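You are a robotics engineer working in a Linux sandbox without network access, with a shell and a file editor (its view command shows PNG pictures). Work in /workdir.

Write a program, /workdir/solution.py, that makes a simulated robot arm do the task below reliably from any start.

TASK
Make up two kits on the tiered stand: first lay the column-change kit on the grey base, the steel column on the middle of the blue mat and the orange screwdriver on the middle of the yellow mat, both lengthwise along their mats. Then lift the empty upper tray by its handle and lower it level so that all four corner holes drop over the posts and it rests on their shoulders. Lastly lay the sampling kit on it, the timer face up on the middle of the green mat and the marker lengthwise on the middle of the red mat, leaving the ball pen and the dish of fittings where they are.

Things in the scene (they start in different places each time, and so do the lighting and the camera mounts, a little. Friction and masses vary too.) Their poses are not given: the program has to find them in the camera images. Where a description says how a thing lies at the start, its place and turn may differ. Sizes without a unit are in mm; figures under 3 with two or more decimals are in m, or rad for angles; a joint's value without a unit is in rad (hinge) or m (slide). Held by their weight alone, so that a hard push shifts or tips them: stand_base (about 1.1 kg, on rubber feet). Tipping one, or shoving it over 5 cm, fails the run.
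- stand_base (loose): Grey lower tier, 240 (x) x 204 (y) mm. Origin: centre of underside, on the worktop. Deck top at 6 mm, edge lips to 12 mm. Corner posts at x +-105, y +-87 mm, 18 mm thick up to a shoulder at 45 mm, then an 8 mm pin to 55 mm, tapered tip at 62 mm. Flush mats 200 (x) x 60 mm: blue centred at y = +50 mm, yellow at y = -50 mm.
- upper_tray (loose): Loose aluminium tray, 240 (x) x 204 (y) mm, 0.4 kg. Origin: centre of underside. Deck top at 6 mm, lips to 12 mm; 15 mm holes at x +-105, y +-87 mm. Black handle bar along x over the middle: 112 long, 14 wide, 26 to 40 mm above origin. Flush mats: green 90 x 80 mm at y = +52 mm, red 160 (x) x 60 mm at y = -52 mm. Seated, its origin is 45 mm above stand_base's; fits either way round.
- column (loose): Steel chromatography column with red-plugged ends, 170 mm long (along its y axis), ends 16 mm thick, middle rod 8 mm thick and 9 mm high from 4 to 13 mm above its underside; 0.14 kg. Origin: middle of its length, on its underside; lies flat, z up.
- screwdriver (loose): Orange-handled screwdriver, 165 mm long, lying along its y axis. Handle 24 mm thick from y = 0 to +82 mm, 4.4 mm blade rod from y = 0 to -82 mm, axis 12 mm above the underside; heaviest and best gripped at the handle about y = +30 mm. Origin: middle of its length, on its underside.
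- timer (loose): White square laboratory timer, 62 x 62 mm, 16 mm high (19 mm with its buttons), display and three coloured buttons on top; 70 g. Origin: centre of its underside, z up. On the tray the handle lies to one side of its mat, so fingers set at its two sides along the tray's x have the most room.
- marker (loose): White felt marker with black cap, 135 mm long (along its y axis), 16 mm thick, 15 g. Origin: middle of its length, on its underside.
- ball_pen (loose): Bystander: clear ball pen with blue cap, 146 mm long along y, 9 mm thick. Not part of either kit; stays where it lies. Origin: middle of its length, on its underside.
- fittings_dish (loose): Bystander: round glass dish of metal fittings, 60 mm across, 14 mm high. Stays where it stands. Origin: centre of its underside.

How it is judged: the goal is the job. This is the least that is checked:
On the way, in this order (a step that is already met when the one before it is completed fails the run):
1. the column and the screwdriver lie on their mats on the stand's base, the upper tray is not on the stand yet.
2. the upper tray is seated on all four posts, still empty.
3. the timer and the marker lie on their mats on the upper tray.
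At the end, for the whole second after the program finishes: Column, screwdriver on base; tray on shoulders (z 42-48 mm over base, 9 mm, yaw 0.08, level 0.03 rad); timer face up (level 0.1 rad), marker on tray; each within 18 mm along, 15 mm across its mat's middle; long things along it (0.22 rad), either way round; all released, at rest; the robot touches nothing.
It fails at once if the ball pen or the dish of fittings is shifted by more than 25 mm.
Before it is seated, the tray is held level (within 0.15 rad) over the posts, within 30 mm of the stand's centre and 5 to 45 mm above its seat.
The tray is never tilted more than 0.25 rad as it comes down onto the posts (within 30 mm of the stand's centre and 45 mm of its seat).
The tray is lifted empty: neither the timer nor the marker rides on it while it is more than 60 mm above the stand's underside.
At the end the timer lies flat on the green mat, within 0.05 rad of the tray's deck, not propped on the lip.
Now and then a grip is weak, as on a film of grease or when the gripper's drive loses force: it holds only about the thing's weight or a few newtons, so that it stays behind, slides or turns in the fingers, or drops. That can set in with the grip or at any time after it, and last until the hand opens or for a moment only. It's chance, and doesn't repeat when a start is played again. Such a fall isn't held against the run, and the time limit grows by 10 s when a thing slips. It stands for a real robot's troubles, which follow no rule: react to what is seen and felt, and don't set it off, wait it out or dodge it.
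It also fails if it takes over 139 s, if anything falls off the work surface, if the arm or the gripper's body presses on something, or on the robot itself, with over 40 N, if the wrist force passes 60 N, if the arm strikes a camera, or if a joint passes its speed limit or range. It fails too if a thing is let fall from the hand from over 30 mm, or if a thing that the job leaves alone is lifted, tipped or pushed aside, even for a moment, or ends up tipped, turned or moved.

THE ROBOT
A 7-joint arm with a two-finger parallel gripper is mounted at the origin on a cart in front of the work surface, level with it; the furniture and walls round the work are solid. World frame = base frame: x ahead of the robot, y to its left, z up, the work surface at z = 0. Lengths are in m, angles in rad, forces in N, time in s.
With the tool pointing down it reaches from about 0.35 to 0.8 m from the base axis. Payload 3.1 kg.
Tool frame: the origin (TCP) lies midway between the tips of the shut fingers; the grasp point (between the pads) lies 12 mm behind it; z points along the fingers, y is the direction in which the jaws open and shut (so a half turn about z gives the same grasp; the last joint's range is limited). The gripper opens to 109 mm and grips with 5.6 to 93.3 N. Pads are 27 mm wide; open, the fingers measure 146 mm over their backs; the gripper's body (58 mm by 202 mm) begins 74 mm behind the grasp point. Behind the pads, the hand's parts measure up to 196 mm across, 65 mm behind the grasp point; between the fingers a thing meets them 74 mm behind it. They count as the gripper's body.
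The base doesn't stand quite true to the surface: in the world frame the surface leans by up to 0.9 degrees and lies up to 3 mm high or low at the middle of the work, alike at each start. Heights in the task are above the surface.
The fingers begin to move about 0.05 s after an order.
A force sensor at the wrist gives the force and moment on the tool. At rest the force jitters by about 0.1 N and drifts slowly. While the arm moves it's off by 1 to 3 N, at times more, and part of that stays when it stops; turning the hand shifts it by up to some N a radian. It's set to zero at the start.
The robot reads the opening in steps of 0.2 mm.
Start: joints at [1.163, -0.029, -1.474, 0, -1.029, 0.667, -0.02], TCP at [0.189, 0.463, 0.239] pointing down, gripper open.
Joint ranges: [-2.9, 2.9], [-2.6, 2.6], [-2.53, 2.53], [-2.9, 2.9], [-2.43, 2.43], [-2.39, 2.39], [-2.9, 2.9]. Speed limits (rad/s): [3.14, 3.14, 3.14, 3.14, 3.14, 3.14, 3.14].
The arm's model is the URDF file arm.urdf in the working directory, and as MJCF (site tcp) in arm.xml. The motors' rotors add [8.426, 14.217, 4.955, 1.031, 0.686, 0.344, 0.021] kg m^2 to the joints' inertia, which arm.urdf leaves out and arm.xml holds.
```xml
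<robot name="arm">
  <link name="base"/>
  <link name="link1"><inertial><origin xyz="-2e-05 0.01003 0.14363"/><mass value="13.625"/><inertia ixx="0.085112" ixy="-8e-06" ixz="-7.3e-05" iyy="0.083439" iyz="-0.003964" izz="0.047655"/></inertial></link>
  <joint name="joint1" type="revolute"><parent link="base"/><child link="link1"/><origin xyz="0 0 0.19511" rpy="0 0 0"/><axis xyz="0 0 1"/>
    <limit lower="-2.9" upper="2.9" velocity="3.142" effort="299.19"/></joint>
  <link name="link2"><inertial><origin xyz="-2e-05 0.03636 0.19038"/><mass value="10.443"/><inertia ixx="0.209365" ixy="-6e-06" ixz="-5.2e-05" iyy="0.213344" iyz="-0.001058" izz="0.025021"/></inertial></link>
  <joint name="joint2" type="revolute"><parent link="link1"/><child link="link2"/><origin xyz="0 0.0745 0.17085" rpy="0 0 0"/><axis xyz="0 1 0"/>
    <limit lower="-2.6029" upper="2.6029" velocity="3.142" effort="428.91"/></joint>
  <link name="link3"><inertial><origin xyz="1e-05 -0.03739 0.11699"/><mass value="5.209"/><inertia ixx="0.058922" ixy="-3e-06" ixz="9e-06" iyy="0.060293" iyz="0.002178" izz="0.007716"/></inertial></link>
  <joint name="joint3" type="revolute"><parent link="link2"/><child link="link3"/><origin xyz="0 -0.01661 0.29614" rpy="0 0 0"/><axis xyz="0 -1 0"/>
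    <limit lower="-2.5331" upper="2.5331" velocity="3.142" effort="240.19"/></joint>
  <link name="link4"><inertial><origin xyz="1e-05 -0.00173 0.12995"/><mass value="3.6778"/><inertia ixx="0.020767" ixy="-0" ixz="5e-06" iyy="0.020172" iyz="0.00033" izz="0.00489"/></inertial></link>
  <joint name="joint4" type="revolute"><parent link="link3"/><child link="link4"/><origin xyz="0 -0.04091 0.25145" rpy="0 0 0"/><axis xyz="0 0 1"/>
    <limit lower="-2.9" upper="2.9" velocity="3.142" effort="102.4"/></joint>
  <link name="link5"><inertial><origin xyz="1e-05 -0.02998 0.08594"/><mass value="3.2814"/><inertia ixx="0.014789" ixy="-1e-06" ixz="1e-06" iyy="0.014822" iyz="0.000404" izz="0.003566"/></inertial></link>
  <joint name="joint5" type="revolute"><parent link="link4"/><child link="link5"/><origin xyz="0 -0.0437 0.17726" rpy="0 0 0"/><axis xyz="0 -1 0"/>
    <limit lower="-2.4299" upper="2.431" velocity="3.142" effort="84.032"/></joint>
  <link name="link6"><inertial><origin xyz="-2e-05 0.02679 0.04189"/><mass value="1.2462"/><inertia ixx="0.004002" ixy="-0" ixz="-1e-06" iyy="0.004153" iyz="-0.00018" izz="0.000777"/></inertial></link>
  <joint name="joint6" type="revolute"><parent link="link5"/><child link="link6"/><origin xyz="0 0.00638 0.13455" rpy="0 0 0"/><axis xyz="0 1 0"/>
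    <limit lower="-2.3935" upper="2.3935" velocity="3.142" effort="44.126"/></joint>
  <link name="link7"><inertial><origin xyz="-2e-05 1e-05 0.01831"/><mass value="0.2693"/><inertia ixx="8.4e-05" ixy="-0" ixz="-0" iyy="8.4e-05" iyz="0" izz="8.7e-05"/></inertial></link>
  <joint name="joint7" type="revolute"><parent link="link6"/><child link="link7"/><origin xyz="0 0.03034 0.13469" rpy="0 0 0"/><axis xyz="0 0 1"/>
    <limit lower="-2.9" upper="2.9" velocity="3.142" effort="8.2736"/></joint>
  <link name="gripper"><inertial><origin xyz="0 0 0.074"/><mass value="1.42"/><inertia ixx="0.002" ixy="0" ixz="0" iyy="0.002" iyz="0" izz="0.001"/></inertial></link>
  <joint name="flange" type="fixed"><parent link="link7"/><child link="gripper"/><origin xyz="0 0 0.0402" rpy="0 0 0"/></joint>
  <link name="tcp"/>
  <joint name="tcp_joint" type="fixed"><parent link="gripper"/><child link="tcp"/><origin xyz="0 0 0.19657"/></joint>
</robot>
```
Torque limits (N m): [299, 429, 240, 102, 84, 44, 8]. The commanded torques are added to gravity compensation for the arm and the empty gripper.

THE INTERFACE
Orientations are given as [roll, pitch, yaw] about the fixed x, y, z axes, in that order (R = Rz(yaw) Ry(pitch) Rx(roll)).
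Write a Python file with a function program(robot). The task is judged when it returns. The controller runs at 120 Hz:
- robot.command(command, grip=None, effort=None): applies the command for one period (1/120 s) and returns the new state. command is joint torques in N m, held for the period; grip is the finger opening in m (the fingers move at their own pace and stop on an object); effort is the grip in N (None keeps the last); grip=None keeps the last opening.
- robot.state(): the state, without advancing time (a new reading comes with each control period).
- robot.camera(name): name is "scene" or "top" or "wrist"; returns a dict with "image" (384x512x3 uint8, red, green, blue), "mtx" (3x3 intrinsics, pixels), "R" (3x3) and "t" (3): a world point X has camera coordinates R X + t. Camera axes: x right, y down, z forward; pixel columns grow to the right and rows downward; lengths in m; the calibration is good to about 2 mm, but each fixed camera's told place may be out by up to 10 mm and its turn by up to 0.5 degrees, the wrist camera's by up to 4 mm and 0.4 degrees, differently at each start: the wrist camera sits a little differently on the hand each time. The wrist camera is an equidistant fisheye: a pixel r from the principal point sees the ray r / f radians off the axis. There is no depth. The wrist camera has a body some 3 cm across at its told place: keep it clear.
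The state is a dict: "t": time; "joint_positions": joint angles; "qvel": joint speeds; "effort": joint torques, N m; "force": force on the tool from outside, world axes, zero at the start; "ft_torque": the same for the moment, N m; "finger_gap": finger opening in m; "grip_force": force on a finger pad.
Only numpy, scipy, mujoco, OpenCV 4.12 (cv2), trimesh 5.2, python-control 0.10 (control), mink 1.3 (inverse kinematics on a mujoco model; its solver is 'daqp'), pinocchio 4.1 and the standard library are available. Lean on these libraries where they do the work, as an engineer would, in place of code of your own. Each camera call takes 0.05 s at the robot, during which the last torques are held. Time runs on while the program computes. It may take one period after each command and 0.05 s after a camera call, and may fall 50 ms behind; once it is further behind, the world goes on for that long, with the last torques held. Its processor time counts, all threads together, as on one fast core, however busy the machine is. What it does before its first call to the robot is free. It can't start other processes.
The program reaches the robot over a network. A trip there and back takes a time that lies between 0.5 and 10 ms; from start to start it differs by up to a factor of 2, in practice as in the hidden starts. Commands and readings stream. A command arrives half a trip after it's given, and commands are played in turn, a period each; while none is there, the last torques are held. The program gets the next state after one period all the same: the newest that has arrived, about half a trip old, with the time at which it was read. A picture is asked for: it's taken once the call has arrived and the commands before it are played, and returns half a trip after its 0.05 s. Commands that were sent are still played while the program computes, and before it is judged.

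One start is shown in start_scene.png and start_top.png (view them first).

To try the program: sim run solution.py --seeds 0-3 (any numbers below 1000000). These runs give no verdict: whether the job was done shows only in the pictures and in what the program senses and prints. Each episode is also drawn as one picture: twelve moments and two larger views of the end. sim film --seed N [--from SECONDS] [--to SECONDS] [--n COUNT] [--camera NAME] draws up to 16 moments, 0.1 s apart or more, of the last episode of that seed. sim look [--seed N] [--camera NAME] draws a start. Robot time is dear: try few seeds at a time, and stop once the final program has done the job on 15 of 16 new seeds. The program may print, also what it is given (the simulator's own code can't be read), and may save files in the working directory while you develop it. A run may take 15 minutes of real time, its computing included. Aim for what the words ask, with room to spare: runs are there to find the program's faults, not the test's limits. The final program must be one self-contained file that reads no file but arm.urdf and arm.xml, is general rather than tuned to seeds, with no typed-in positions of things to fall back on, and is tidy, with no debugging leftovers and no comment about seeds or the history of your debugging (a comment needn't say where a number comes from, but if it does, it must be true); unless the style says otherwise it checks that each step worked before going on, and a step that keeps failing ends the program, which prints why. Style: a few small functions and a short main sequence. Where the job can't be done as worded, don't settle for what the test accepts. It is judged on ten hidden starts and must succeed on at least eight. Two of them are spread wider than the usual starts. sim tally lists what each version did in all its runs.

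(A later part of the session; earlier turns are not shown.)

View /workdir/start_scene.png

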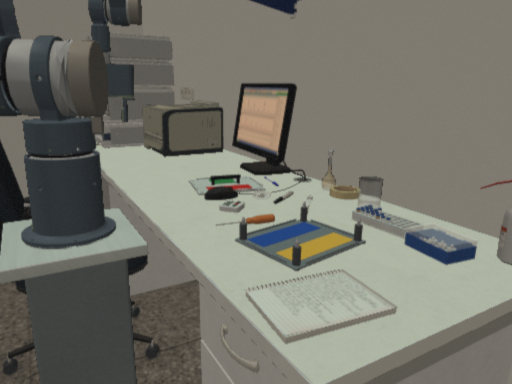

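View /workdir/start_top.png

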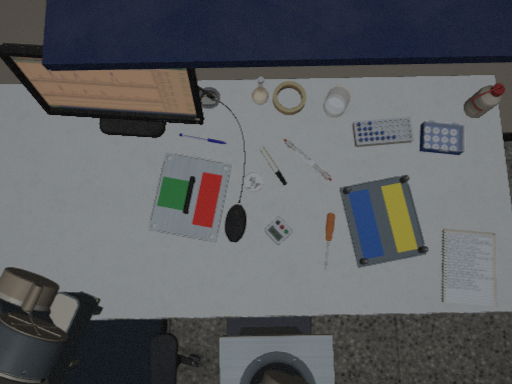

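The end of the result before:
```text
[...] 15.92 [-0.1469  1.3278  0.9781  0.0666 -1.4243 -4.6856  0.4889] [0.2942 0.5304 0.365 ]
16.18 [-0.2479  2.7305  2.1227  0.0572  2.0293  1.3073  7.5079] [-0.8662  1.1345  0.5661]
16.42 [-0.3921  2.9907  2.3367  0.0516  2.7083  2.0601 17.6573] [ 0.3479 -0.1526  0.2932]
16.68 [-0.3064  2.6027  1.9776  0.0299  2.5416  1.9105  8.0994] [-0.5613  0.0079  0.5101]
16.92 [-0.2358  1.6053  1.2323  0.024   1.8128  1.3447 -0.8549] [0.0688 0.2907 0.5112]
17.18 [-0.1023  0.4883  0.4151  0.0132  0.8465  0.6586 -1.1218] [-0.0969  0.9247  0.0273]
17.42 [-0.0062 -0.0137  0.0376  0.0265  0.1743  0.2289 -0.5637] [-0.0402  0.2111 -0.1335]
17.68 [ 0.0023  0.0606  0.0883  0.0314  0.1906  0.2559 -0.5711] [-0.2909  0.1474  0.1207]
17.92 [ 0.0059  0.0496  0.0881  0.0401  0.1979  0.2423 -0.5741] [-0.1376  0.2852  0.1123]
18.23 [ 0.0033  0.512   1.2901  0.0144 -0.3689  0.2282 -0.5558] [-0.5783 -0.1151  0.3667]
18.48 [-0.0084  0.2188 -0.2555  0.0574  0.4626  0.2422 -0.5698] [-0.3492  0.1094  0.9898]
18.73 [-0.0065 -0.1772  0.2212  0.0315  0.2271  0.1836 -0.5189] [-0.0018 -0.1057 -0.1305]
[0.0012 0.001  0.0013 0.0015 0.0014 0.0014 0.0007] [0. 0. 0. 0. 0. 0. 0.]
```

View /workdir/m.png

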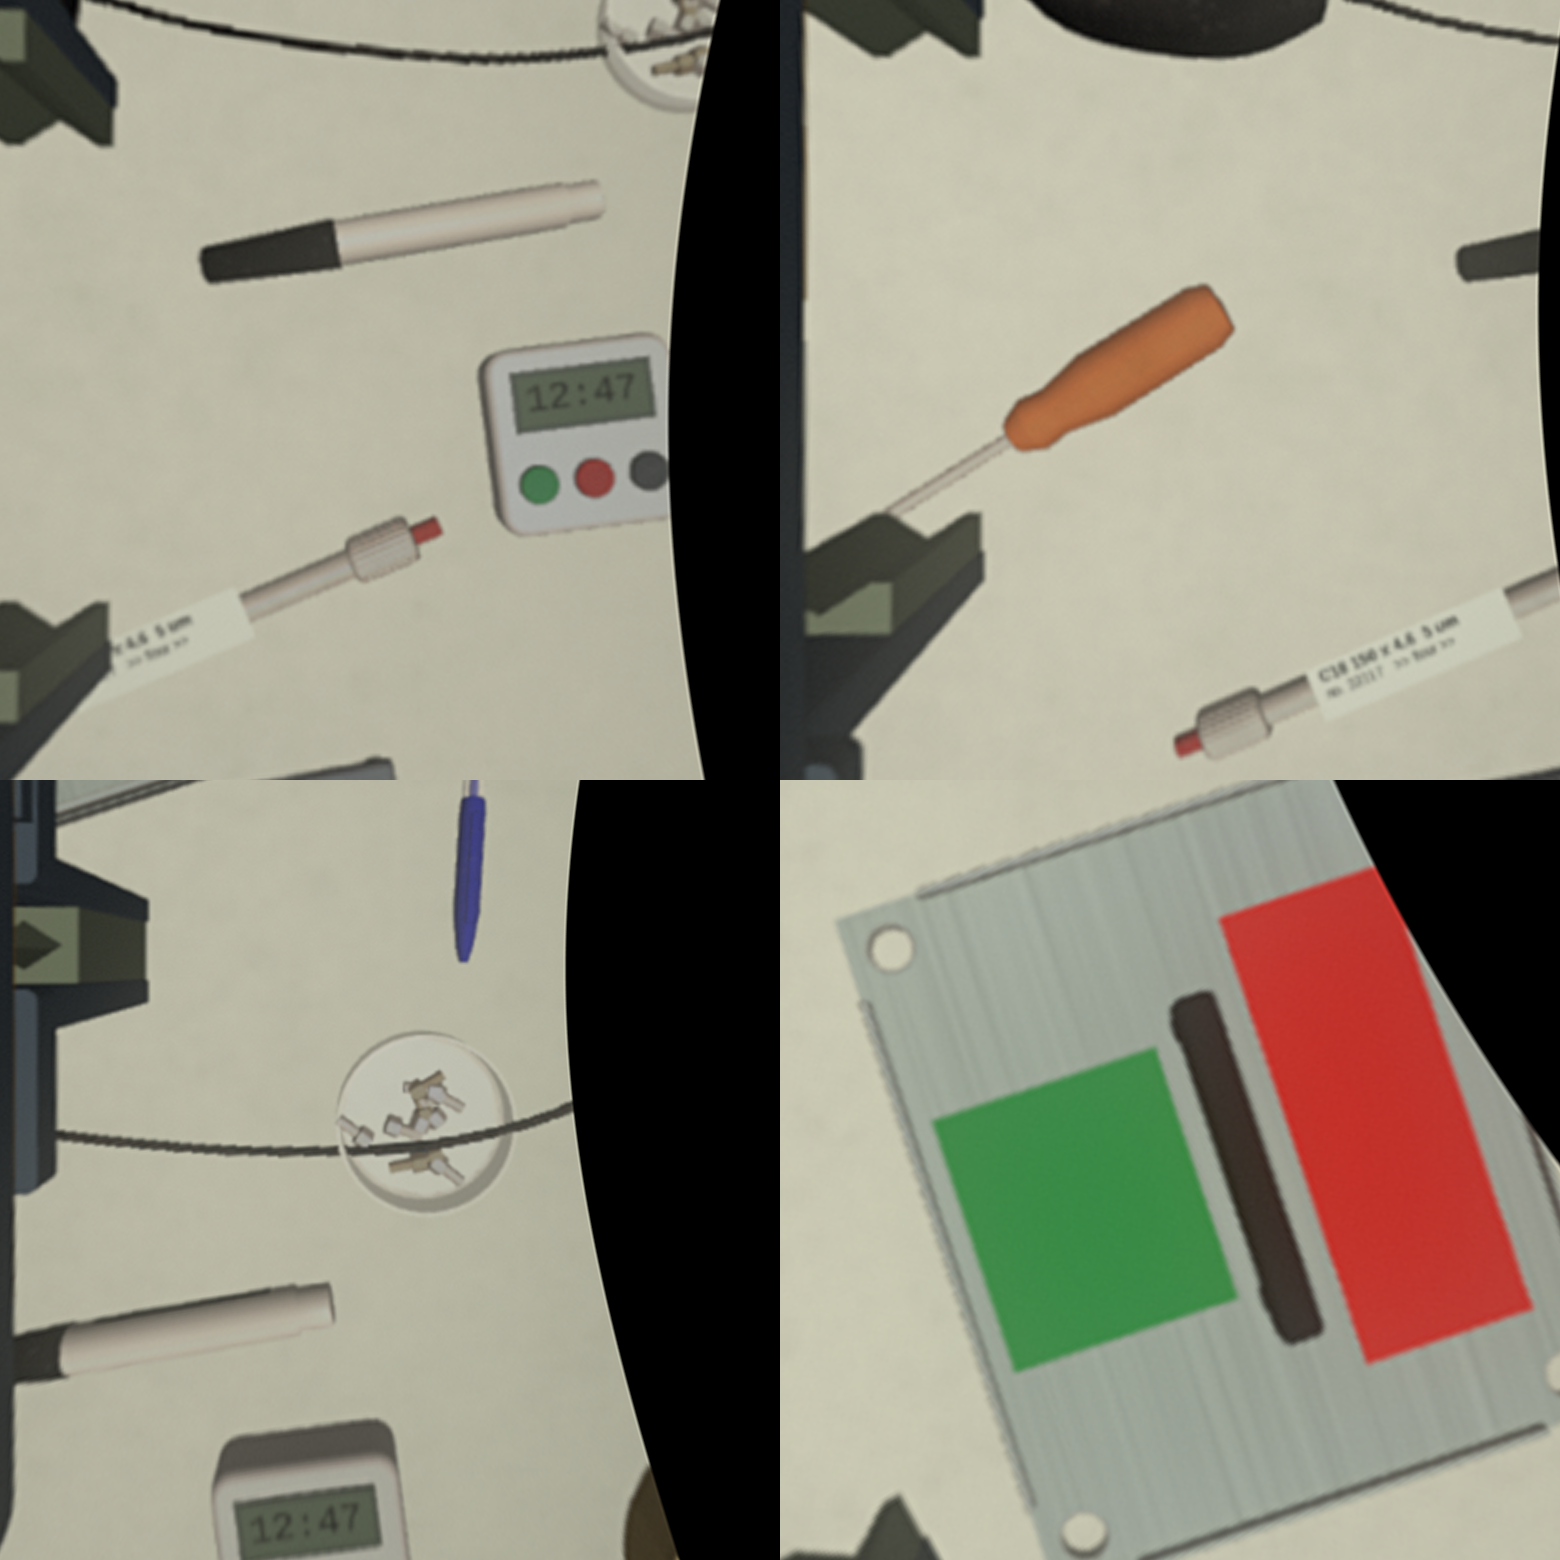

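```bash
cd /workdir; for s in $(seq 10 29); do sim look --seed $s --camera top; done >/dev/null; python3 - <<'E'
import cv2,numpy as np,pickle
im=[cv2.convertScaleAbs(cv2.imread(f'pics/look_{i}.png')[70:310,70:470],alpha=1.4) for i in range(10,30)]
cv2.imwrite('m.png',np.vstack([np.hstack(im[i*4:i*4+4]) for i in range(5)]))
out,L=pickle.load(open('dev/p1.pkl','rb'))
# shelf: lower front edge seen from the top camera, lowest outline seen from the scene camera
def ray(o,u,v): return -o['R'].T@o['t'], o['R'].T@np.linalg.solve(o['mtx'],[u,v,1])
cv2.imwrite('m2.png',cv2.resize(out[1]['image'][:40,220:320,::-1],None,fx=8,fy=8))
for uv in [(283,15),(275,13),(243,1),(260,7)]:
    c,d=ray(out[1],*uv); print(uv,[np.round(c+d*(y-c[1])/d[1],3) for y in (.35,.45,.55)])
c,d=ray(out[0],29,61); print([np.round(c+d*(z-c[2])/d[2],3) for z in (.55,.6,.65,.7)])
E
```

View /workdir/m.png

```text
(283, 15) [array([0.921, 0.35 , 0.633]), array([0.993, 0.45 , 0.653]), array([1.064, 0.55 , 0.673])]
(275, 13) [array([0.883, 0.35 , 0.637]), array([0.952, 0.45 , 0.657]), array([1.02 , 0.55 , 0.678])]
(243, 1) [array([0.741, 0.35 , 0.666]), array([0.798, 0.45 , 0.689]), array([0.856, 0.55 , 0.711])]
(260, 7) [array([0.815, 0.35 , 0.652]), array([0.878, 0.45 , 0.674]), array([0.941, 0.55 , 0.695])]
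[array([0.696, 0.452, 0.55 ]), array([0.672, 0.427, 0.6  ]), array([0.648, 0.402, 0.65 ]), array([0.625, 0.377, 0.7  ])]
```

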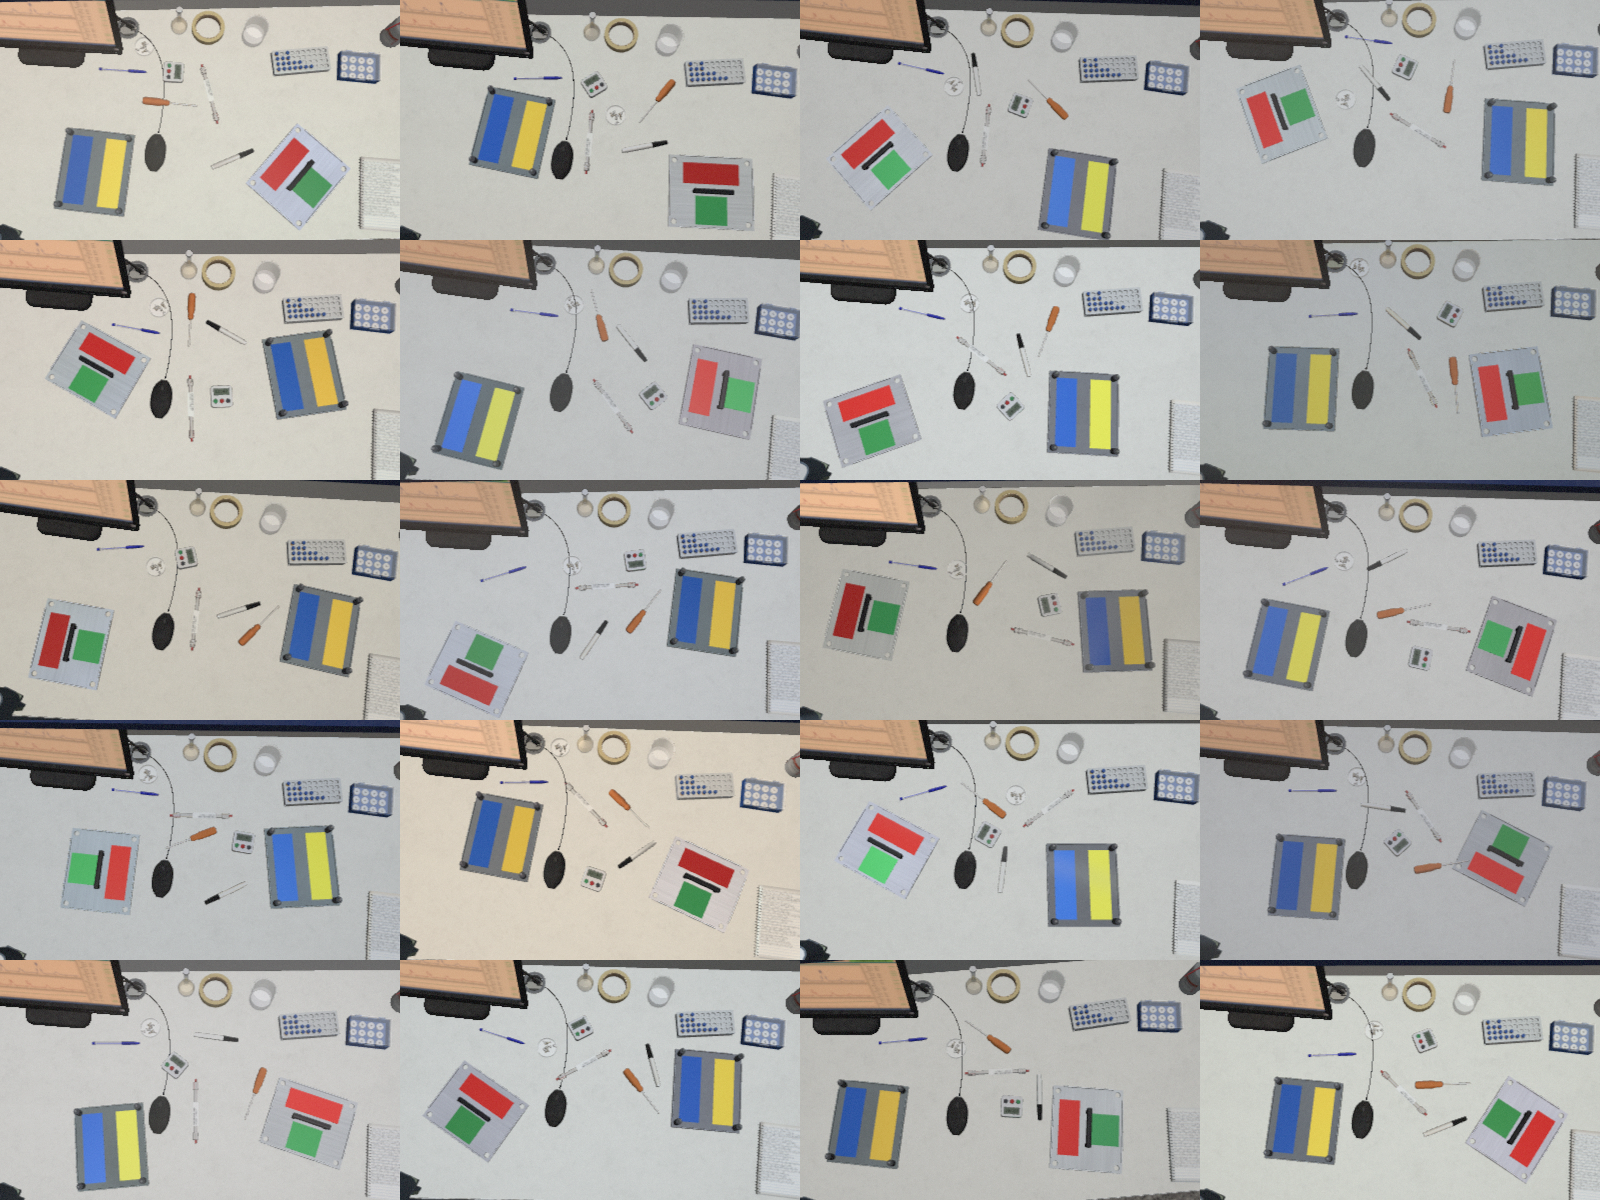

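```bash
cd /workdir; cat > solution.py <<'E'
"""Makes up the two kits on the tiered stand.

The top camera finds the base and the tray roughly. The wrist camera, calibrated on the base's
mats, measures everything that is gripped and checks everything that is put down. Heights are
settled by touch. Poses are 4x4 matrices; the x axis of a long part runs along it.
"""
from dataclasses import dataclass
from itertools import combinations, product

import cv2
import mink
import mujoco
import numpy as np
from scipy.interpolate import CubicSpline
from scipy.optimize import least_squares
from scipy.spatial.transform import Rotation

cv2.setNumThreads(1)

DT = 1 / 120
TRIES = 4
DOWN = np.diag([-1.0, 1.0, -1.0, 1.0])  # tool frame of a level hand at yaw 0
OPEN = 0.109
CAMERA_AHEAD = 0.075  # from the TCP along the hand's x axis
LOOK_RADII = (0.32, 0.61)  # keeps the raised hand clear of the robot, the shelf and the monitor
DECK, SEAT, POST_TOP, HANDLE_TOP = 0.006, 0.045, 0.062, 0.040
HUES = {"red": (-22, 10), "orange": (10, 36), "yellow": (36, 75), "green": (90, 170), "blue": (195, 250)}


@dataclass(frozen=True)
class Mat:
    colour: str
    y: float
    length: float
    width: float


@dataclass(frozen=True)
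class Part:
    name: str
    plate: str
    mat: Mat
    width: float  # between the pads
    balance: float  # where along its x axis it is best gripped
    leeway: float  # how far the grip may be moved from there
    square: bool = False


BLUE, YELLOW = Mat("blue", 0.050, 0.200, 0.060), Mat("yellow", -0.050, 0.200, 0.060)
GREEN, RED = Mat("green", 0.052, 0.090, 0.080), Mat("red", -0.052, 0.160, 0.060)
MATS = {"base": (BLUE, YELLOW), "tray": (GREEN, RED)}
COLUMN = Part("column", "base", BLUE, 0.008, 0.0, 0.024)
SCREWDRIVER = Part("screwdriver", "base", YELLOW, 0.024, 0.034, 0.016)
TIMER = Part("timer", "tray", GREEN, 0.062, 0.0, 0.012, square=True)
MARKER = Part("marker", "tray", RED, 0.016, 0.0, 0.024)


class Failure(Exception):
    """A step that cannot be completed."""


# ---------------------------------------------------------------- geometry

def pose(x=0.0, y=0.0, z=0.0, yaw=0.0):
    return nudged(np.eye(4), [x, y, z, 0, 0, yaw])


def nudged(frame, step):
    """The frame after a shift and a rotation vector, both in its own axes."""
    change = np.eye(4)
    change[:3, 3] = step[:3]
    change[:3, :3] = cv2.Rodrigues(np.array(step[3:6], float))[0]
    return frame @ change


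def at_height(frame, z):
    frame = frame.copy()
    frame[2, 3] = z
    return frame


def transform(frame, points):
    return points @ frame[:3, :3].T + frame[:3, 3]


def relative(frame, other):
    return np.linalg.inv(frame) @ other


def yaw_of(frame):
    return np.arctan2(frame[1, 0], frame[0, 0])


def tilt_of(frame):
    return np.arccos(min(frame[2, 2], 1.0))


def wrap(angle, period=2 * np.pi):
    return (angle + period / 2) % period - period / 2


def to_polar(hand):
    """Radius, bearing, height, twist (yaw less bearing), pitch and roll: the space hands move in."""
    x, y, z = hand[:3, 3]
    yaw, pitch, roll = Rotation.from_matrix(hand[:3, :3]).as_euler("ZYX")
    bearing = np.arctan2(y, x)
    return np.array([np.hypot(x, y), bearing, z, wrap(yaw - bearing), pitch, roll])


def from_polar(polar):
    radius, bearing, z, twist, pitch, roll = polar
    hand = pose(radius * np.cos(bearing), radius * np.sin(bearing), z)
    hand[:3, :3] = Rotation.from_euler("ZYX", [bearing + twist, pitch, roll]).as_matrix()
    return hand


def least_twisted(*hands):
    return min(hands, key=lambda hand: abs(to_polar(hand)[3]))


HALF_TURN = pose(yaw=np.pi)


# ---------------------------------------------------------------- arm

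class Arm:
    """Computed-torque control of the hand, whose frame is at the TCP with z up and y along the jaws."""

    KP, KD, KI = 330.0, 30.0, 1500.0
    COULOMB = np.array([4.2, 6.4, 3.5, 1.4, 1.15, 0.73, 0.13])  # joint friction, N m
    VISCOUS = np.array([3.1, 4.2, 2.0, 1.0, 0.77, 0.31, 0.2])  # N m s

    def __init__(self, robot):
        self.robot = robot
        self.model = mujoco.MjModel.from_xml_path("arm.xml")
        self.model.opt.gravity[:] = 0
        self.model.opt.disableflags |= mujoco.mjtDisableBit.mjDSBL_CONSTRAINT
        self.data = mujoco.MjData(self.model)
        self.chain = mink.Configuration(self.model)
        self.tcp_task = mink.FrameTask("tcp", "site", 1.0, 0.3)
        self.posture_task = mink.PostureTask(self.model, [0, 0, 0, 0.02, 0, 0.01, 0])
        self.state = robot.state()
        self.q = np.array(self.state["joint_positions"])
        self.last_q = self.q
        self.integral = np.zeros(7)
        self.opening, self.effort = OPEN, 20.0

    def hand(self, q=None):
        """Pose of the hand at the joint angles q, by default the measured ones."""
        self.data.qpos[:] = self.state["joint_positions"] if q is None else q
        mujoco.mj_kinematics(self.model, self.data)
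        tool = pose(*self.data.site_xpos[0])
        tool[:3, :3] = self.data.site_xmat[0].reshape(3, 3)
        return tool @ DOWN

    def solve(self, hand, q):
        """Joint angles near q for a hand pose; the wrist flattens with reach, to pass under the shelf."""
        posture = np.zeros(7)
        posture[5] = np.interp(np.hypot(*hand[:2, 3]), [0.3, 0.75], [0.35, 1.3])
        self.posture_task.set_target(posture)
        self.tcp_task.set_target(mink.SE3.from_matrix(hand @ DOWN))
        self.chain.update(q)
        for _ in range(4):
            step = mink.solve_ik(self.chain, [self.tcp_task, self.posture_task], 1.0, "daqp", limits=[])
            self.chain.integrate_inplace(step, 1.0)
        q = self.chain.q.copy()
        miss = np.linalg.norm(self.hand(q)[:3, 3] - hand[:3, 3])
        if miss > 0.002 or np.any(np.abs(q) > self.model.jnt_range[:, 1] - 0.03):
            raise Failure(f"{np.round(hand[:3, 3], 3)} is out of reach")
        return q

    def step(self, q, speed=0.0, acceleration=0.0):
        error = self.last_q - self.state["joint_positions"]  # readings lag the commands
        self.integral += self.KI * DT * error
        self.data.qpos[:], self.data.qvel[:] = q, speed
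        self.data.qacc[:] = acceleration + self.KP * error + self.KD * (speed - self.state["qvel"]) + self.integral
        mujoco.mj_inverse(self.model, self.data)
        friction = 0.8 * self.COULOMB * np.tanh((speed + 6 * error) / 0.02) + self.VISCOUS * speed
        self.state = self.robot.command(self.data.qfrc_inverse + friction, self.opening, self.effort)
        self.last_q, self.q = self.q, q

    def wait(self, seconds):
        for _ in range(round(seconds / DT)):
            self.step(self.q)

    def plan(self, goal, inward=0.0):
        """Joint path over 0..1 to a hand pose, bowed towards the robot by `inward`, and its length."""
        start, end = to_polar(self.hand(self.q)), to_polar(goal)
        shares = np.linspace(0, 1, 7)
        polars = start + np.outer(shares, end - start)
        polars[:, 0] -= inward * np.sin(np.pi * shares)
        hands = [from_polar(polar) for polar in polars]
        knots = [self.q]
        for hand in hands[1:]:
            knots.append(self.solve(hand, knots[-1]))
        length = np.linalg.norm(np.diff([hand[:3, 3] for hand in hands], axis=0), axis=1).sum()
        return CubicSpline(shares, knots), length

    def move(self, goal, acceleration=1.5, inward=0.0, watch=None):
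        """Minimum-jerk move; `watch` is called every period."""
        path, length = self.plan(goal, inward)
        turn = np.abs(path(np.linspace(0, 1, 9), 1)).max()
        seconds = max(0.3, length / 0.3, np.sqrt(5.8 * length / acceleration), turn / 1.05, np.sqrt(turn))
        ticks = int(np.ceil(seconds / DT))
        seconds = ticks * DT
        for u in np.arange(1, ticks + 1) / ticks:
            share = u ** 3 * (10 - 15 * u + 6 * u * u)
            rate = 30 * (u * (1 - u)) ** 2 / seconds
            change = 60 * u * (1 - u) * (1 - 2 * u) / seconds ** 2
            self.step(path(share), path(share, 1) * rate, path(share, 2) * rate ** 2 + path(share, 1) * change)
            if watch:
                watch()

    def lift(self, z, **options):
        self.move(at_height(self.hand(self.q), z), **options)

    def creep(self, goal, force=6.0):
        """Goes slowly towards the goal until the hand is pushed back; tells whether it was."""
        path, length = self.plan(goal)
        self.wait(0.1)
        rest = np.array(self.state["force"])
        share = rate = 0.0
        while share < 1:
            rate = min(rate + 0.25 * DT / length, 0.025 / length)
            share += rate * DT
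            self.step(path(share), path(share, 1) * rate)
            push = self.state["force"] - rest
            if push[2] > force or np.linalg.norm(push) > 2 * force:
                self.q = self.last_q = np.array(self.state["joint_positions"])
                return True
        return False

    def grip(self, opening, effort=None):
        """Orders the fingers and waits until they stand still."""
        self.opening, self.effort = opening, effort or self.effort
        gaps = [self.state["finger_gap"]]
        while len(gaps) < 40 and abs(gaps[-1] - opening) > 0.001:
            self.wait(0.05)
            gaps.append(self.state["finger_gap"])
            if len(gaps) > 5 and np.ptp(gaps[-4:]) < 0.0003:
                break

    def holds(self, width):
        return 0.5 * width < self.state["finger_gap"] < width + 0.009


# ---------------------------------------------------------------- pictures

class View:
    """One picture, white-balanced so that the worktop reads 1, and its geometry."""

    def __init__(self, shot, fisheye):
        image = np.float32(shot["image"])
        sample = image[::4, ::4].reshape(-1, 3)
        paleness = sample.min(axis=1)
        self.rgb = image / np.median(sample[paleness > 0.88 * np.percentile(paleness, 93)], axis=0)
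        self.hsv = cv2.cvtColor(self.rgb, cv2.COLOR_RGB2HSV)
        self.fisheye = fisheye
        self.focal, self.centre = np.diag(shot["mtx"])[:2], np.array(shot["mtx"])[:2, 2]
        to_camera = pose(*shot["t"])
        to_camera[:3, :3] = shot["R"]
        self.told = self.camera = np.linalg.inv(to_camera)

    def correct(self, error):
        self.camera = nudged(self.told, error)

    def project(self, points):
        local = transform(np.linalg.inv(self.camera), points)
        off_axis = np.hypot(local[..., 0], local[..., 1]) + 1e-12
        scale = np.arctan2(off_axis, local[..., 2]) / off_axis if self.fisheye else 1 / local[..., 2]
        return local[..., :2] * scale[..., None] * self.focal + self.centre

    def cast(self, pixels, frame, height):
        """Where the pixels' rays meet the plane at `height` in a frame, in that frame."""
        flat = (pixels - self.centre) / self.focal
        angle = np.linalg.norm(flat, axis=1) + 1e-12
        rays = np.c_[flat, angle / np.tan(angle) if self.fisheye else np.ones(len(flat))]
        camera = relative(frame, self.camera)
        rays = rays @ camera[:3, :3].T
        return camera[:3, 3] + rays * (height - camera[2, 3]) / rays[:, 2:]

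    def sample(self, image, points):
        """The image at a 2D grid of world points; black outside the picture."""
        return cv2.remap(image, np.float32(self.project(points)), None, cv2.INTER_LINEAR)

    def mask(self, colour):
        hue, saturation, value = cv2.split(self.hsv)
        if colour == "black":
            return np.uint8(value < 0.42)
        low, high = HUES[colour]
        return np.uint8(((hue - low) % 360 < high - low) & (saturation > 0.27) & (value > 0.25))

    def clutter(self):
        """Marks the outlines of whatever lies about, except thin black lines (the mouse's cable)."""
        smooth = cv2.GaussianBlur(self.rgb, (0, 0), 0.8)
        edges = cv2.morphologyEx(smooth, cv2.MORPH_GRADIENT, np.ones((3, 3))).max(axis=2) > 0.06
        dark = np.uint8(self.hsv[..., 2] < 0.55)
        cable = cv2.dilate(cv2.morphologyEx(dark, cv2.MORPH_TOPHAT, np.ones((6, 6))), np.ones((7, 7)))
        return cv2.GaussianBlur(np.float32(edges & (cable == 0)), (0, 0), 2.5)


@dataclass
class Blob:
    centre: np.ndarray  # of its area
    middle: np.ndarray  # of its extent
    axis: np.ndarray
    length: float
    width: float


def blobs(view, colour, height, surface, opening=1):
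    """Patches of a colour that lie whole in the picture, measured `height` above the surface they are on."""
    mask = cv2.morphologyEx(view.mask(colour), cv2.MORPH_OPEN, np.ones((opening, opening)))
    mask = cv2.resize(mask, None, fx=3, fy=3, interpolation=cv2.INTER_NEAREST)
    found = []
    for contour in cv2.findContours(mask, cv2.RETR_EXTERNAL, cv2.CHAIN_APPROX_SIMPLE)[0]:
        pixels = (contour[:, 0] - 1) / 3
        if cv2.contourArea(contour) < 70 or pixels.min() < 1 or np.any(pixels.max(axis=0) > (510, 382)):
            continue
        frame = surface(view, pixels.mean(axis=0, keepdims=True), height)
        outline = transform(frame, view.cast(pixels, frame, height))
        moments = cv2.moments(np.float32(outline[:, :2] * 1000))
        if not moments["m00"]:
            continue
        centre = np.array([moments["m10"] / 1000, moments["m01"] / 1000, 0]) / moments["m00"]
        centre[2] = outline[:, 2].mean()
        angle = np.arctan2(2 * moments["mu11"], moments["mu20"] - moments["mu02"]) / 2
        frame = pose(*centre, angle)
        local = transform(np.linalg.inv(frame), outline)
        middle = transform(frame, (local.max(axis=0) + local.min(axis=0)) / 2)
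        found.append(Blob(centre, middle, frame[:3, 0], *np.ptp(local, axis=0)[:2]))
    return found


def sized(found, lengths, widths):
    return [b for b in found if lengths[0] < b.length < lengths[1] and widths[0] < b.width < widths[1]]


def along(point, direction, z_shift=0.0):
    """A level frame at the point, with x along the direction."""
    return pose(point[0], point[1], point[2] + z_shift, np.arctan2(direction[1], direction[0]))


def rod_contrast(view, frame, span, width):
    """How clearly a rod along the frame's x axis stands out from the ground on both of its sides."""
    across = np.r_[-width / 2 - 0.004, np.linspace(-width / 2, width / 2, 9), width / 2 + 0.004]
    x, y = np.meshgrid(np.linspace(*span, 16), across)
    colours = view.sample(view.rgb, transform(frame, np.dstack([x, y, 0 * x])))
    sides = [np.abs(colours[1:-1] - colours[side]).max(axis=(0, 2)) for side in (0, -1)]
    pale = colours[5].min(axis=1) > 0.45
    return np.percentile(np.minimum(*sides) * pale, 30)


def best(candidates, least):
    score, frame = max(candidates, key=lambda candidate: candidate[0], default=(least, None))
    return frame if score > least else None


def detect_column(view, surface):
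    """Two red plugs at the right distance, with a rod between them."""
    plugs = sized(blobs(view, "red", 0.008, surface), (0.004, 0.0145), (0.003, 0.0105))
    frames = [along((a.centre + b.centre) / 2, a.centre - b.centre) for a, b in combinations(plugs, 2)
              if abs(np.linalg.norm(a.centre - b.centre) - 0.162) < 0.009]
    return best([(min(rod_contrast(view, f, span, 0.016) for span in ((0.04, 0.07), (-0.07, -0.04))),
                  f @ pose(z=-0.008)) for f in frames], 0.06)


def detect_screwdriver(view, surface):
    """An orange handle, which narrows towards the blade."""
    handles = sized(blobs(view, "orange", 0.012, surface, 3), (0.072, 0.094), (0.018, 0.030))
    return best([(-abs(b.length - 0.082),
                  along(b.middle, b.axis * np.sign(b.axis @ (b.centre - b.middle))) @ pose(-0.041, 0, -0.012))
                 for b in handles], -1)


def detect_timer(view, surface):
    """The red button in the middle of the row, and the green one beside it."""
    red, green = (sized(blobs(view, colour, 0.019, surface), (0.009, 0.018), (0.009, 0.016))
                  for colour in ("red", "green"))
    return best([(-abs(np.linalg.norm(r.centre - g.centre) - 0.018),
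                  along(r.centre, r.centre - g.centre) @ pose(0, 0.014, -0.019))
                 for r, g in product(red, green)], -0.003)


def detect_marker(view, surface):
    """A black cap with a pale barrel leading away from it."""
    caps = sized(blobs(view, "black", 0.008, surface, 6), (0.038, 0.054), (0.011, 0.021))
    frames = [along(b.middle, sign * b.axis) @ pose(0.045) for b in caps for sign in (1, -1)]
    return best([(rod_contrast(view, f, (-0.015, 0.055), 0.016), f @ pose(z=-0.008)) for f in frames], 0.06)


DETECTORS = {COLUMN: detect_column, SCREWDRIVER: detect_screwdriver, TIMER: detect_timer, MARKER: detect_marker}


def detect_plate(view, name, surface):
    """Rough pose of the base or the tray, from its pair of mats."""
    first, second = MATS[name]
    patches = [sized(blobs(view, mat.colour, DECK, surface, 3), (0.65 * mat.length, 1.5 * mat.length),
                     (0.6 * mat.width, 1.6 * mat.width)) for mat in MATS[name]]
    return best([(-abs(np.linalg.norm(a.centre - b.centre) - (first.y - second.y)),
                  along((a.centre + b.centre) / 2, np.cross(a.centre - b.centre, [0, 0, 1]), -DECK))
                 for a, b in product(*patches)], -0.03)


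def mat_edges(view, name, frame, reach):
    """Pixels on the mats' edges within `reach` of where they are expected, with the edges' normals and offsets."""
    steps = np.arange(-reach - 0.004, reach + 0.0041, 0.0005)
    pixels, normals, offsets = [], [], []
    for mat in MATS[name]:
        normal = np.repeat([[1.0, 0, 0], [-1, 0, 0], [0, 1, 0], [0, -1, 0]], 16, axis=0)
        sideways = np.cross(normal, [0, 0, 1]) * np.tile(np.linspace(-0.88, 0.88, 16), 4)[:, None]
        points = (normal + sideways) * [mat.length / 2, mat.width / 2, 0] + [0, mat.y, DECK]
        grid = transform(frame, points[:, None] + steps[:, None] * normal[:, None])
        inside = view.sample(view.mask(mat.colour), grid) > 0
        colours = view.sample(view.rgb, grid)
        chroma = np.ptp(colours, axis=2)
        deck = (chroma < 0.2) & (colours.max(axis=2) > 0.33)
        fall = (chroma[:, 6:-10] - chroma[:, 10:-6]) * (inside[:, :-16] & deck[:, 16:])
        for row in np.flatnonzero(fall.max(axis=1) > 0.06):
            peak = fall[row].argmax() + 8
            profile = chroma[row, peak - 6:peak + 7]
            if profile[0] - profile[-1] > 0.12:
                filled = (profile - profile[-1]) / (profile[0] - profile[-1])
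                shift = steps[peak - 6] + 0.0005 * (filled.sum() - 0.5)
                pixels.append(points[row] + shift * normal[row])
                normals.append(normal[row])
                offsets.append(points[row] @ normal[row])
    pixels = view.project(transform(frame, np.reshape(pixels, (-1, 3))))
    return pixels, np.reshape(normals, (-1, 3)), np.array(offsets)


def fit_plate(views, name, frame, calibrate=False):
    """Refines a plate's pose on its mats' edges, and the wrist camera's mounting error if asked to.

    Returns the pose, or None if the pictures do not bear it out, and the error.
    """
    spread = np.array([0.05] * 3 + [0.3] * 3 + [0.003] * 3 + [0.005] * 3)[:12 if calibrate else 6]

    def misses(guess):
        if calibrate:
            for view in views:
                view.correct(guess[6:])
        plate = nudged(frame, guess)
        gaps = [(view.cast(pixels, plate, DECK) * normals).sum(axis=1) - offsets
                for view, (pixels, normals, offsets) in zip(views, edges)]
        return np.r_[np.concatenate(gaps) / 0.0005, guess / spread]

    guess = np.zeros(len(spread))
    for reach in (0.022, 0.008, 0.003):
        edges = [mat_edges(view, name, nudged(frame, guess), reach) for view in views]
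        guess = least_squares(misses, guess, x_scale=spread, loss="soft_l1", max_nfev=12, ftol=1e-3).x
    agreeing = np.sum(np.abs(misses(guess)[:-len(guess)]) < 2)
    return (nudged(frame, guess) if agreeing > 40 * len(views) else None), guess[6:]


# ---------------------------------------------------------------- what is known of the scene

class Cell:
    """The arm, and the poses of the plates and parts as last seen."""

    def __init__(self, robot):
        self.robot = robot
        self.arm = Arm(robot)
        self.camera_error = np.zeros(6)
        self.worktop = np.eye(4)
        self.plates = {}
        self.seen = {}

    def surface(self, view, pixel, height):
        """Frame of the deck or worktop that carries the thing seen at a pixel."""
        for frame in sorted(self.plates.values(), key=lambda frame: -frame[2, 3]):
            if np.all(np.abs(view.cast(pixel, frame, DECK + height)[0, :2]) < (0.120, 0.102)):
                return frame @ pose(z=DECK)
        return self.worktop

    def snap(self):
        self.arm.wait(0.2)
        view = View(self.robot.camera("wrist"), fisheye=True)
        view.correct(self.camera_error)
        return view

    def look(self, frame, height=0.16, twist=0.0):
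        """Takes a picture from above a frame's origin, with the TCP `height` over it."""
        x, y, z = frame[:3, 3]
        polar = to_polar(pose(x, y, z + height, np.arctan2(y, x) + twist) @ pose(-CAMERA_AHEAD))
        polar[0] = np.clip(polar[0], *LOOK_RADII)
        self.arm.opening = OPEN
        self.arm.move(from_polar(polar))
        return self.snap()

    def spot_parts(self, view):
        found = {part: detect(view, self.surface) for part, detect in DETECTORS.items()}
        found = {part: frame for part, frame in found.items() if frame is not None}
        self.seen.update(found)
        return found

    def sweep(self, near):
        """Pictures that between them cover the work, the nearest to a frame first."""
        spots = [from_polar([radius, bearing, 0, 0, 0, 0])
                 for bearing in (0, 0.5, -0.5) for radius in (0.40, 0.50, 0.59, 0.68)]
        for spot in sorted(spots, key=lambda spot: np.linalg.norm((spot - near)[:2, 3] * (1, 2))):
            yield self.look(spot, 0.19)

    def survey(self):
        """Finds both plates, and calibrates the wrist camera on the base."""
        top = View(self.robot.camera("top"), fisheye=False)
        rough = {name: detect_plate(top, name, self.surface) for name in MATS}
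        for name, frame in rough.items():
            if frame is None:
                raise Failure(f"the top camera does not show the {name}")
        for _ in range(TRIES):
            views = [self.look(rough["base"], height, twist)
                     for height, twist in ((0.11, 1.4), (0.18, 0.0), (0.13, -1.4))]
            base, self.camera_error = fit_plate(views, "base", rough["base"], calibrate=True)
            if base is not None:
                break
        else:
            raise Failure("the wrist camera does not show the base's mats clearly")
        self.plates = {"base": base, "tray": rough["tray"]}
        self.worktop = base.copy()
        self.middle = pose(*(base[:3, 3] + rough["tray"][:3, 3]) / 2)

    def measure(self, name):
        """Looks at a plate, searching for it if it has moved, and notes its pose; returns the picture."""
        for _ in range(TRIES):
            guess = self.plates[name]
            view = self.look(guess, 0.15)
            rough = detect_plate(view, name, self.surface)
            for start in (guess, rough):
                frame = None if start is None else fit_plate([view], name, start)[0]
                if frame is not None and np.linalg.norm((frame - guess)[:2, 3]) < 0.04:
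                    self.plates[name] = frame
                    return view
            if rough is None:
                sightings = (detect_plate(view, name, self.surface) for view in self.sweep(guess))
                rough = next((frame for frame in sightings if frame is not None), guess)
            self.plates[name] = rough
        raise Failure(f"cannot find the {name}")

    def locate(self, part, near):
        """Finds a part, searching from `near` if need be; returns its pose and a picture from close above."""
        sweep = self.sweep(near)
        while True:
            if part in self.seen:
                view = self.look(self.seen.pop(part), 0.12)
                if part in self.spot_parts(view):
                    return self.seen.pop(part), view
            view = next(sweep, None)
            if view is None:
                raise Failure(f"cannot find the {part.name}")
            self.spot_parts(view)

    def mat(self, part):
        return self.plates[part.plate] @ pose(0, part.mat.y, DECK)

    def on_mat(self, part):
        if part not in self.seen:
            return False
        offset = relative(self.mat(part), self.seen[part])
        askew = wrap(yaw_of(offset), np.pi / 2 if part.square else np.pi)
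        return np.all(np.abs(offset[:3, 3]) < (0.011, 0.008, 0.010)) and abs(askew) < 0.13

    def seated(self):
        offset = relative(self.plates["base"], self.plates["tray"])
        return (np.hypot(*offset[:2, 3]) < 0.007 and abs(offset[2, 3] - SEAT) < 0.004
                and tilt_of(offset) < 0.03 and abs(wrap(yaw_of(offset), np.pi)) < 0.06)


# ---------------------------------------------------------------- handling

def choose_grasp(part, frame, view, refused):
    """The grasp with most room for the fingers and nearest the balance point, as (hand, shift along x)."""
    clutter = view.clutter()
    x, y = np.meshgrid(np.linspace(-0.016, 0.016, 17), part.width / 2 + np.linspace(0.009, 0.027, 10))
    fingers = np.dstack([np.r_[x, x], np.r_[y, -y], np.full((20, 17), 0.008)])
    options = []
    for turn, shift in product((0, np.pi / 2) if part.square else (0,), np.linspace(-1, 1, 9) * part.leeway):
        hand = frame @ pose(yaw=turn) @ pose(part.balance + shift)
        cost = view.sample(clutter, transform(hand, fingers)).mean() + 1.5 * abs(shift)
        cost += sum(np.linalg.norm((hand - other)[:3, 3]) < 0.008 and abs(hand[:3, 0] @ other[:3, 0]) > 0.8
                    for other in refused)
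        options.append((cost, least_twisted(hand, hand @ HALF_TURN)))
    return min(options, key=lambda option: option[0])[1]


def take_hold(arm, width, effort):
    """Shuts the fingers and tells whether they hold something of this width firmly."""
    arm.grip(0.0, effort)
    return arm.holds(width) and arm.state["grip_force"] > 0.5 * effort


def let_go(arm, width, z):
    arm.grip(max(width, arm.state["finger_gap"]) + 0.012)
    arm.wait(0.1)
    arm.lift(z)


def carry(arm, width, z, goal, inward=0.0):
    """Lifts to height z and crosses to above the goal; returns where the load was lost, if it was."""
    lost = []

    def watch():
        if not lost and not arm.holds(width):
            lost.append(arm.hand())

    arm.lift(z, acceleration=0.7, watch=watch)
    if not lost:
        arm.move(at_height(goal, z), acceleration=0.9, inward=inward, watch=watch)
    return lost[0] if lost else None


def transfer(cell, part, near, refused):
    """One try at moving a part to its mat; returns where to look for it next."""
    arm = cell.arm
    frame, view = cell.locate(part, near)
    grasp = choose_grasp(part, frame, view, refused)
    floor = grasp[2, 3]
    highest = cell.plates[part.plate][2, 3] + (POST_TOP if part.plate == "base" else HANDLE_TOP)
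    clear = max(highest, floor + HANDLE_TOP) + 0.022
    among_plates = any(np.all(np.abs(relative(plate, grasp)[:2, 3]) < (0.135, 0.117))
                       for plate in cell.plates.values())

    arm.opening = part.width + 0.013
    arm.move(at_height(grasp, clear))
    arm.grip(arm.opening)
    if not among_plates:
        arm.lift(floor + 0.028)
    arm.creep(at_height(grasp, floor - 0.010))
    touched = arm.hand()[2, 3]
    arm.lift(touched + 0.0015)
    if touched > floor + 0.011 or not take_hold(arm, part.width, 25.0):
        print(f"no hold on the {part.name}")
        if touched > floor + 0.011:
            refused.append(grasp)
        let_go(arm, part.width, clear)
        cell.seen[part] = frame
        return frame

    # The fingers have centred the part, so only its offset along them is carried over.
    offset = pose(-relative(grasp, frame)[0, 3], 0, touched + 0.0015 - floor)
    mat = cell.mat(part) @ pose(yaw=np.pi / 2 if part.square else 0)
    goal = least_twisted(mat @ offset, mat @ HALF_TURN @ offset)
    lost = carry(arm, part.width, clear, goal)
    if lost is not None:
        print(f"the {part.name} slipped out of the hand")
        cell.seen[part] = at_height(lost, floor)
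        return lost

    arm.lift(goal[2, 3] + 0.022, acceleration=0.7)
    arm.creep(at_height(goal, goal[2, 3] - 0.008))
    if arm.hand()[2, 3] > goal[2, 3] + 0.004:  # it hangs askew: loosen the grip and press it flat
        arm.grip(0.0, 6.0)
        arm.creep(at_height(goal, goal[2, 3] - 0.002))
    let_go(arm, part.width, clear)
    return goal


def lay_kit(cell, kit):
    """Moves parts until one picture shows all of the kit on its mats."""
    near = dict.fromkeys(kit, cell.middle)
    refused = []
    for tries in range(len(kit) + TRIES + 1):
        astray = [part for part in kit if not cell.on_mat(part)]
        if not astray:
            return
        part = astray[0]
        if tries == len(kit) + TRIES:
            raise Failure(f"cannot get the {part.name} onto its mat")
        near[part] = transfer(cell, part, near[part], refused)
        if part not in cell.seen:
            cell.seen = {other: frame for other, frame in cell.seen.items()
                         if other not in kit or not cell.on_mat(other)}
            cell.spot_parts(cell.measure(part.plate))


def lower_tray(cell, goal, in_hand):
    """Lowers the held tray to the nearer way round of a pose; tells whether it got all the way down."""
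    arm = cell.arm
    hand = least_twisted(*(goal @ turn @ np.linalg.inv(in_hand) for turn in (np.eye(4), HALF_TURN)))
    hand = min((goal @ turn @ np.linalg.inv(in_hand) for turn in (np.eye(4), HALF_TURN)),
               key=lambda hand: np.abs(hand - arm.hand()).sum())
    arm.move(at_height(hand, hand[2, 3] + 0.028), acceleration=0.5)
    arm.wait(0.3)
    arm.creep(at_height(hand, hand[2, 3] - 0.008), force=9.0)
    cell.plates["tray"] = arm.hand() @ in_hand
    return arm.hand()[2, 3] < hand[2, 3] + 0.005


def move_tray(cell, parking):
    """One try at seating the tray; if it will not go down, it is taken back to where it came from."""
    arm, width = cell.arm, 0.014
    tray, seat = cell.plates["tray"], cell.plates["base"] @ pose(z=SEAT)
    grasp = least_twisted(tray @ pose(z=0.018), tray @ pose(z=0.018, yaw=np.pi))
    clear = max(seat[2, 3] + 0.040, tray[2, 3] + 0.030) + 0.018

    arm.opening = 0.040
    arm.move(grasp @ pose(z=0.075))
    arm.grip(arm.opening)
    arm.move(grasp @ pose(z=0.032))
    if arm.creep(grasp) or not take_hold(arm, width, 70.0):
        print("no hold on the tray")
        let_go(arm, width, clear + 0.03)
        return

    in_hand = relative(grasp, tray)
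    for goal in (seat, parking):
        hand = least_twisted(goal @ pose(z=0.018), goal @ pose(z=0.018, yaw=np.pi))
        inward = max(0.0, (to_polar(hand)[0] + to_polar(arm.hand())[0]) / 2 - 0.43)
        far = np.linalg.norm((hand - arm.hand())[:2, 3]) > 0.3
        lost = carry(arm, width, clear, hand, inward * far)
        if lost is not None:
            print("the tray slipped out of the hand")
            cell.plates["tray"] = at_height(lost @ in_hand, parking[2, 3])
            return
        held = fit_plate([cell.snap()], "tray", arm.hand() @ in_hand)[0]
        if held is not None:
            in_hand = relative(arm.hand(), held)
        if lower_tray(cell, goal, in_hand) or not arm.holds(width):
            break
        print("the tray did not go all the way down")
    let_go(arm, width, clear + 0.03)


def seat_tray(cell):
    cell.measure("tray")
    parking = cell.plates["tray"]
    for tries in range(TRIES):
        if tries and np.linalg.norm((cell.plates["tray"] - cell.plates["base"])[:2, 3]) > 0.25:
            cell.measure("base")
        move_tray(cell, parking)
        cell.measure("tray")
        if cell.seated():
            return
    raise Failure("cannot seat the tray")


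def program(robot):
    cell = Cell(robot)
    try:
        cell.survey()
        lay_kit(cell, (COLUMN, SCREWDRIVER))
        seat_tray(cell)
        lay_kit(cell, (TIMER, MARKER))
        if not cell.seated():
            raise Failure("the tray has come off its seat")
        print("both kits are made up")
    except Failure as failure:
        print(f"stopped: {failure}")
    cell.arm.wait(0.3)
E
cat > dev/tail.py <<'E'


# ---- development harness
import pickle as _p, time as _t
np.set_printoptions(precision=4,suppress=True,linewidth=170)
_program=program
_rec={'shots':[],'log':[]}
def _fmt(f): return None if f is None else np.r_[f[:3,3]*1000,Rotation.from_matrix(f[:3,:3]).as_euler('ZYX')].round(4)
_fit=fit_plate
def fit_plate(views,name,frame,calibrate=False):
    t=_t.process_time(); r=_fit(views,name,frame,calibrate); print('  fit',name,_fmt(r[0]),r[1] if calibrate else '','cpu %.2f'%(_t.process_time()-t)); return r
_creep=Arm.creep
def _c(self,goal,force=6.):
    r=_creep(self,goal,force); print('  t=%.1f creep'%self.state['t'],r,'z %.1f goal %.1f'%(self.hand()[2,3]*1e3,goal[2,3]*1e3),'xyerr',((self.hand()-goal)[:2,3]*1e3).round(1),self.state['force'].round(1),'gap %.1f'%(self.state['finger_gap']*1e3)); return r
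Arm.creep=_c
_th=take_hold
def take_hold(arm,w,e):
    r=_th(arm,w,e); print('  hold',r,'gap %.1f f %.1f'%(arm.state['finger_gap']*1e3,arm.state['grip_force'])); return r
_cg=choose_grasp
def choose_grasp(part,frame,view,refused):
    r=_cg(part,frame,view,refused); print(part.name,_fmt(frame),'grasp',_fmt(relative(frame,r))[[0,3]]); _rec['shots'][-1]['grasp']=(part.name,part.width,r,view.camera); return r
_sp=Cell.spot_parts
def _s(self,view):
    r=_sp(self,view); _rec['shots'][-1].update(plates=dict(self.plates),worktop=self.worktop,err=self.camera_error,found={p.name:f for p,f in r.items()})
    for p,f in r.items():
        if p.plate in self.plates:
            o=relative(self.mat(p),f)
            if np.hypot(*o[:2,3])<.04: print('  on mat',p.name,_fmt(o)[:4])
    return r
Cell.spot_parts=_s
_se=Cell.seated
def _sd(self):
    print('  seated?',_fmt(relative(self.plates['base'],self.plates['tray']))); return _se(self)
Cell.seated=_sd
_st=Arm.step
def _step(self,q,speed=0.,acceleration=0.):
    _st(self,q,speed,acceleration); s=self.state
    _rec['log'].append(np.r_[s['t'],q,s['joint_positions'],s['force'],s['finger_gap'],s['grip_force'],self.opening])
Arm.step=_step
class _R:
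    def __init__(s,r): s.r=r; s.command=r.command; s.state=r.state
    def camera(s,n):
        c=s.r.camera(n); _rec['shots'].append(dict(c,name=n,time=s.r.state()['t'])); return c
def program(robot):
    try: _program(_R(robot))
    finally:
        k='%08x'%(int(_rec['shots'][0]['image'].astype(np.int64).sum())); print('record',k)
        _rec['log']=np.array(_rec['log']); _p.dump(_rec,open('dev/rec_%s.pkl'%k,'wb'))
E
cat > dev/run.sh <<'E'
cd /workdir; cat solution.py dev/tail.py $2 > dev/dbg.py; sim run dev/dbg.py --seeds $1
E
cat > dev/t0.py <<'E'
import sys,pickle,time; sys.path.insert(0,'.')
from solution import *
np.set_printoptions(precision=4,suppress=True,linewidth=170)
def f(f): return None if f is None else np.r_[f[:3,3]*1000,Rotation.from_matrix(f[:3,:3]).as_euler('ZYX')].round(4)
out,L=pickle.load(open('dev/p1.pkl','rb'))
V=[View(o,o['name']=='wrist') for o in out]
S=lambda v,p,h:np.eye(4)
b=detect_plate(V[0],'base',S);t=detect_plate(V[0],'tray',S);print(f(b),f(t))
t0=time.time();r=fit_plate(V[4:7],'base',b,True);print(f(r[0]),r[1],time.time()-t0)
for v in V[2:]: v.correct(r[1])
for v in V[4:7]: print(f(fit_plate([v],'base',b)[0]))
for v in V[2:4]: print(f(fit_plate([v],'tray',t)[0]))
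for v in V[2:]:
    t0=time.time();print({p.name:f(d(v,lambda *a:r[0])) for p,d in DETECTORS.items()},time.time()-t0)
E
python3 dev/t0.py
```

```text
[ 525.0123 -267.8784    0.        0.1776    0.        0.    ] [566.9042 321.9826   0.       1.8858   0.       0.    ]
[ 531.7533 -280.0977    5.9858    0.1823    0.0085   -0.0016] [ 0.003  -0.0008 -0.0002  0.0015  0.0003 -0.0004] 0.47908878326416016
[ 531.7239 -280.0988    6.047     0.1822    0.0064   -0.0028]
[ 531.7949 -280.072     5.7481    0.1826    0.0067   -0.    ]
[ 531.7523 -280.0501    6.1302    0.182     0.0104   -0.0021]
[573.8618 310.3942   0.1296   1.8905  -0.0045   0.0026]
[572.9961 312.1756  -0.5617   1.8875   0.0088   0.0033]
{'column': None, 'screwdriver': None, 'timer': None, 'marker': array([636.1919,  19.6174,   4.6072,   0.1749,   0.    ,   0.    ])} 0.033976078033447266
{'column': None, 'screwdriver': array([421.1894, -46.9628,   5.8153,   0.5453,   0.    ,   0.    ]), 'timer': array([694.465 , -46.5424,   3.9934,   0.1303,   0.    ,   0.    ]), 'marker': array([634.6806,  19.5252,   4.6187,   0.179 ,   0.    ,   0.    ])} 0.03719782829284668
{'column': None, 'screwdriver': array([420.6437, -49.2286,   5.8288,   0.5781,   0.    ,   0.    ]), 'timer': None, 'marker': array([633.5731,  18.8776,   4.6283,   0.2087,   0.    ,   0.    ])} 0.05519700050354004
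{'column': None, 'screwdriver': None, 'timer': None, 'marker': None} 0.053524017333984375
{'column': None, 'screwdriver': None, 'timer': array([692.6719, -48.0776,   3.9985,   0.1242,   0.    ,   0.    ]), 'marker': None} 0.04050183296203613
{'column': None, 'screwdriver': None, 'timer': array([694.6216, -47.289 ,   3.9905,   0.1221,   0.    ,   0.    ]), 'marker': array([634.3285,  18.7234,   4.6223,   0.1655,   0.    ,   0.    ])} 0.0413210391998291
{'column': None, 'screwdriver': array([419.1366, -48.55  ,   5.8334,   0.5589,   0.    ,   0.    ]), 'timer': None, 'marker': None} 0.0447993278503418
{'column': None, 'screwdriver': None, 'timer': None, 'marker': None} 0.04534482955932617
```

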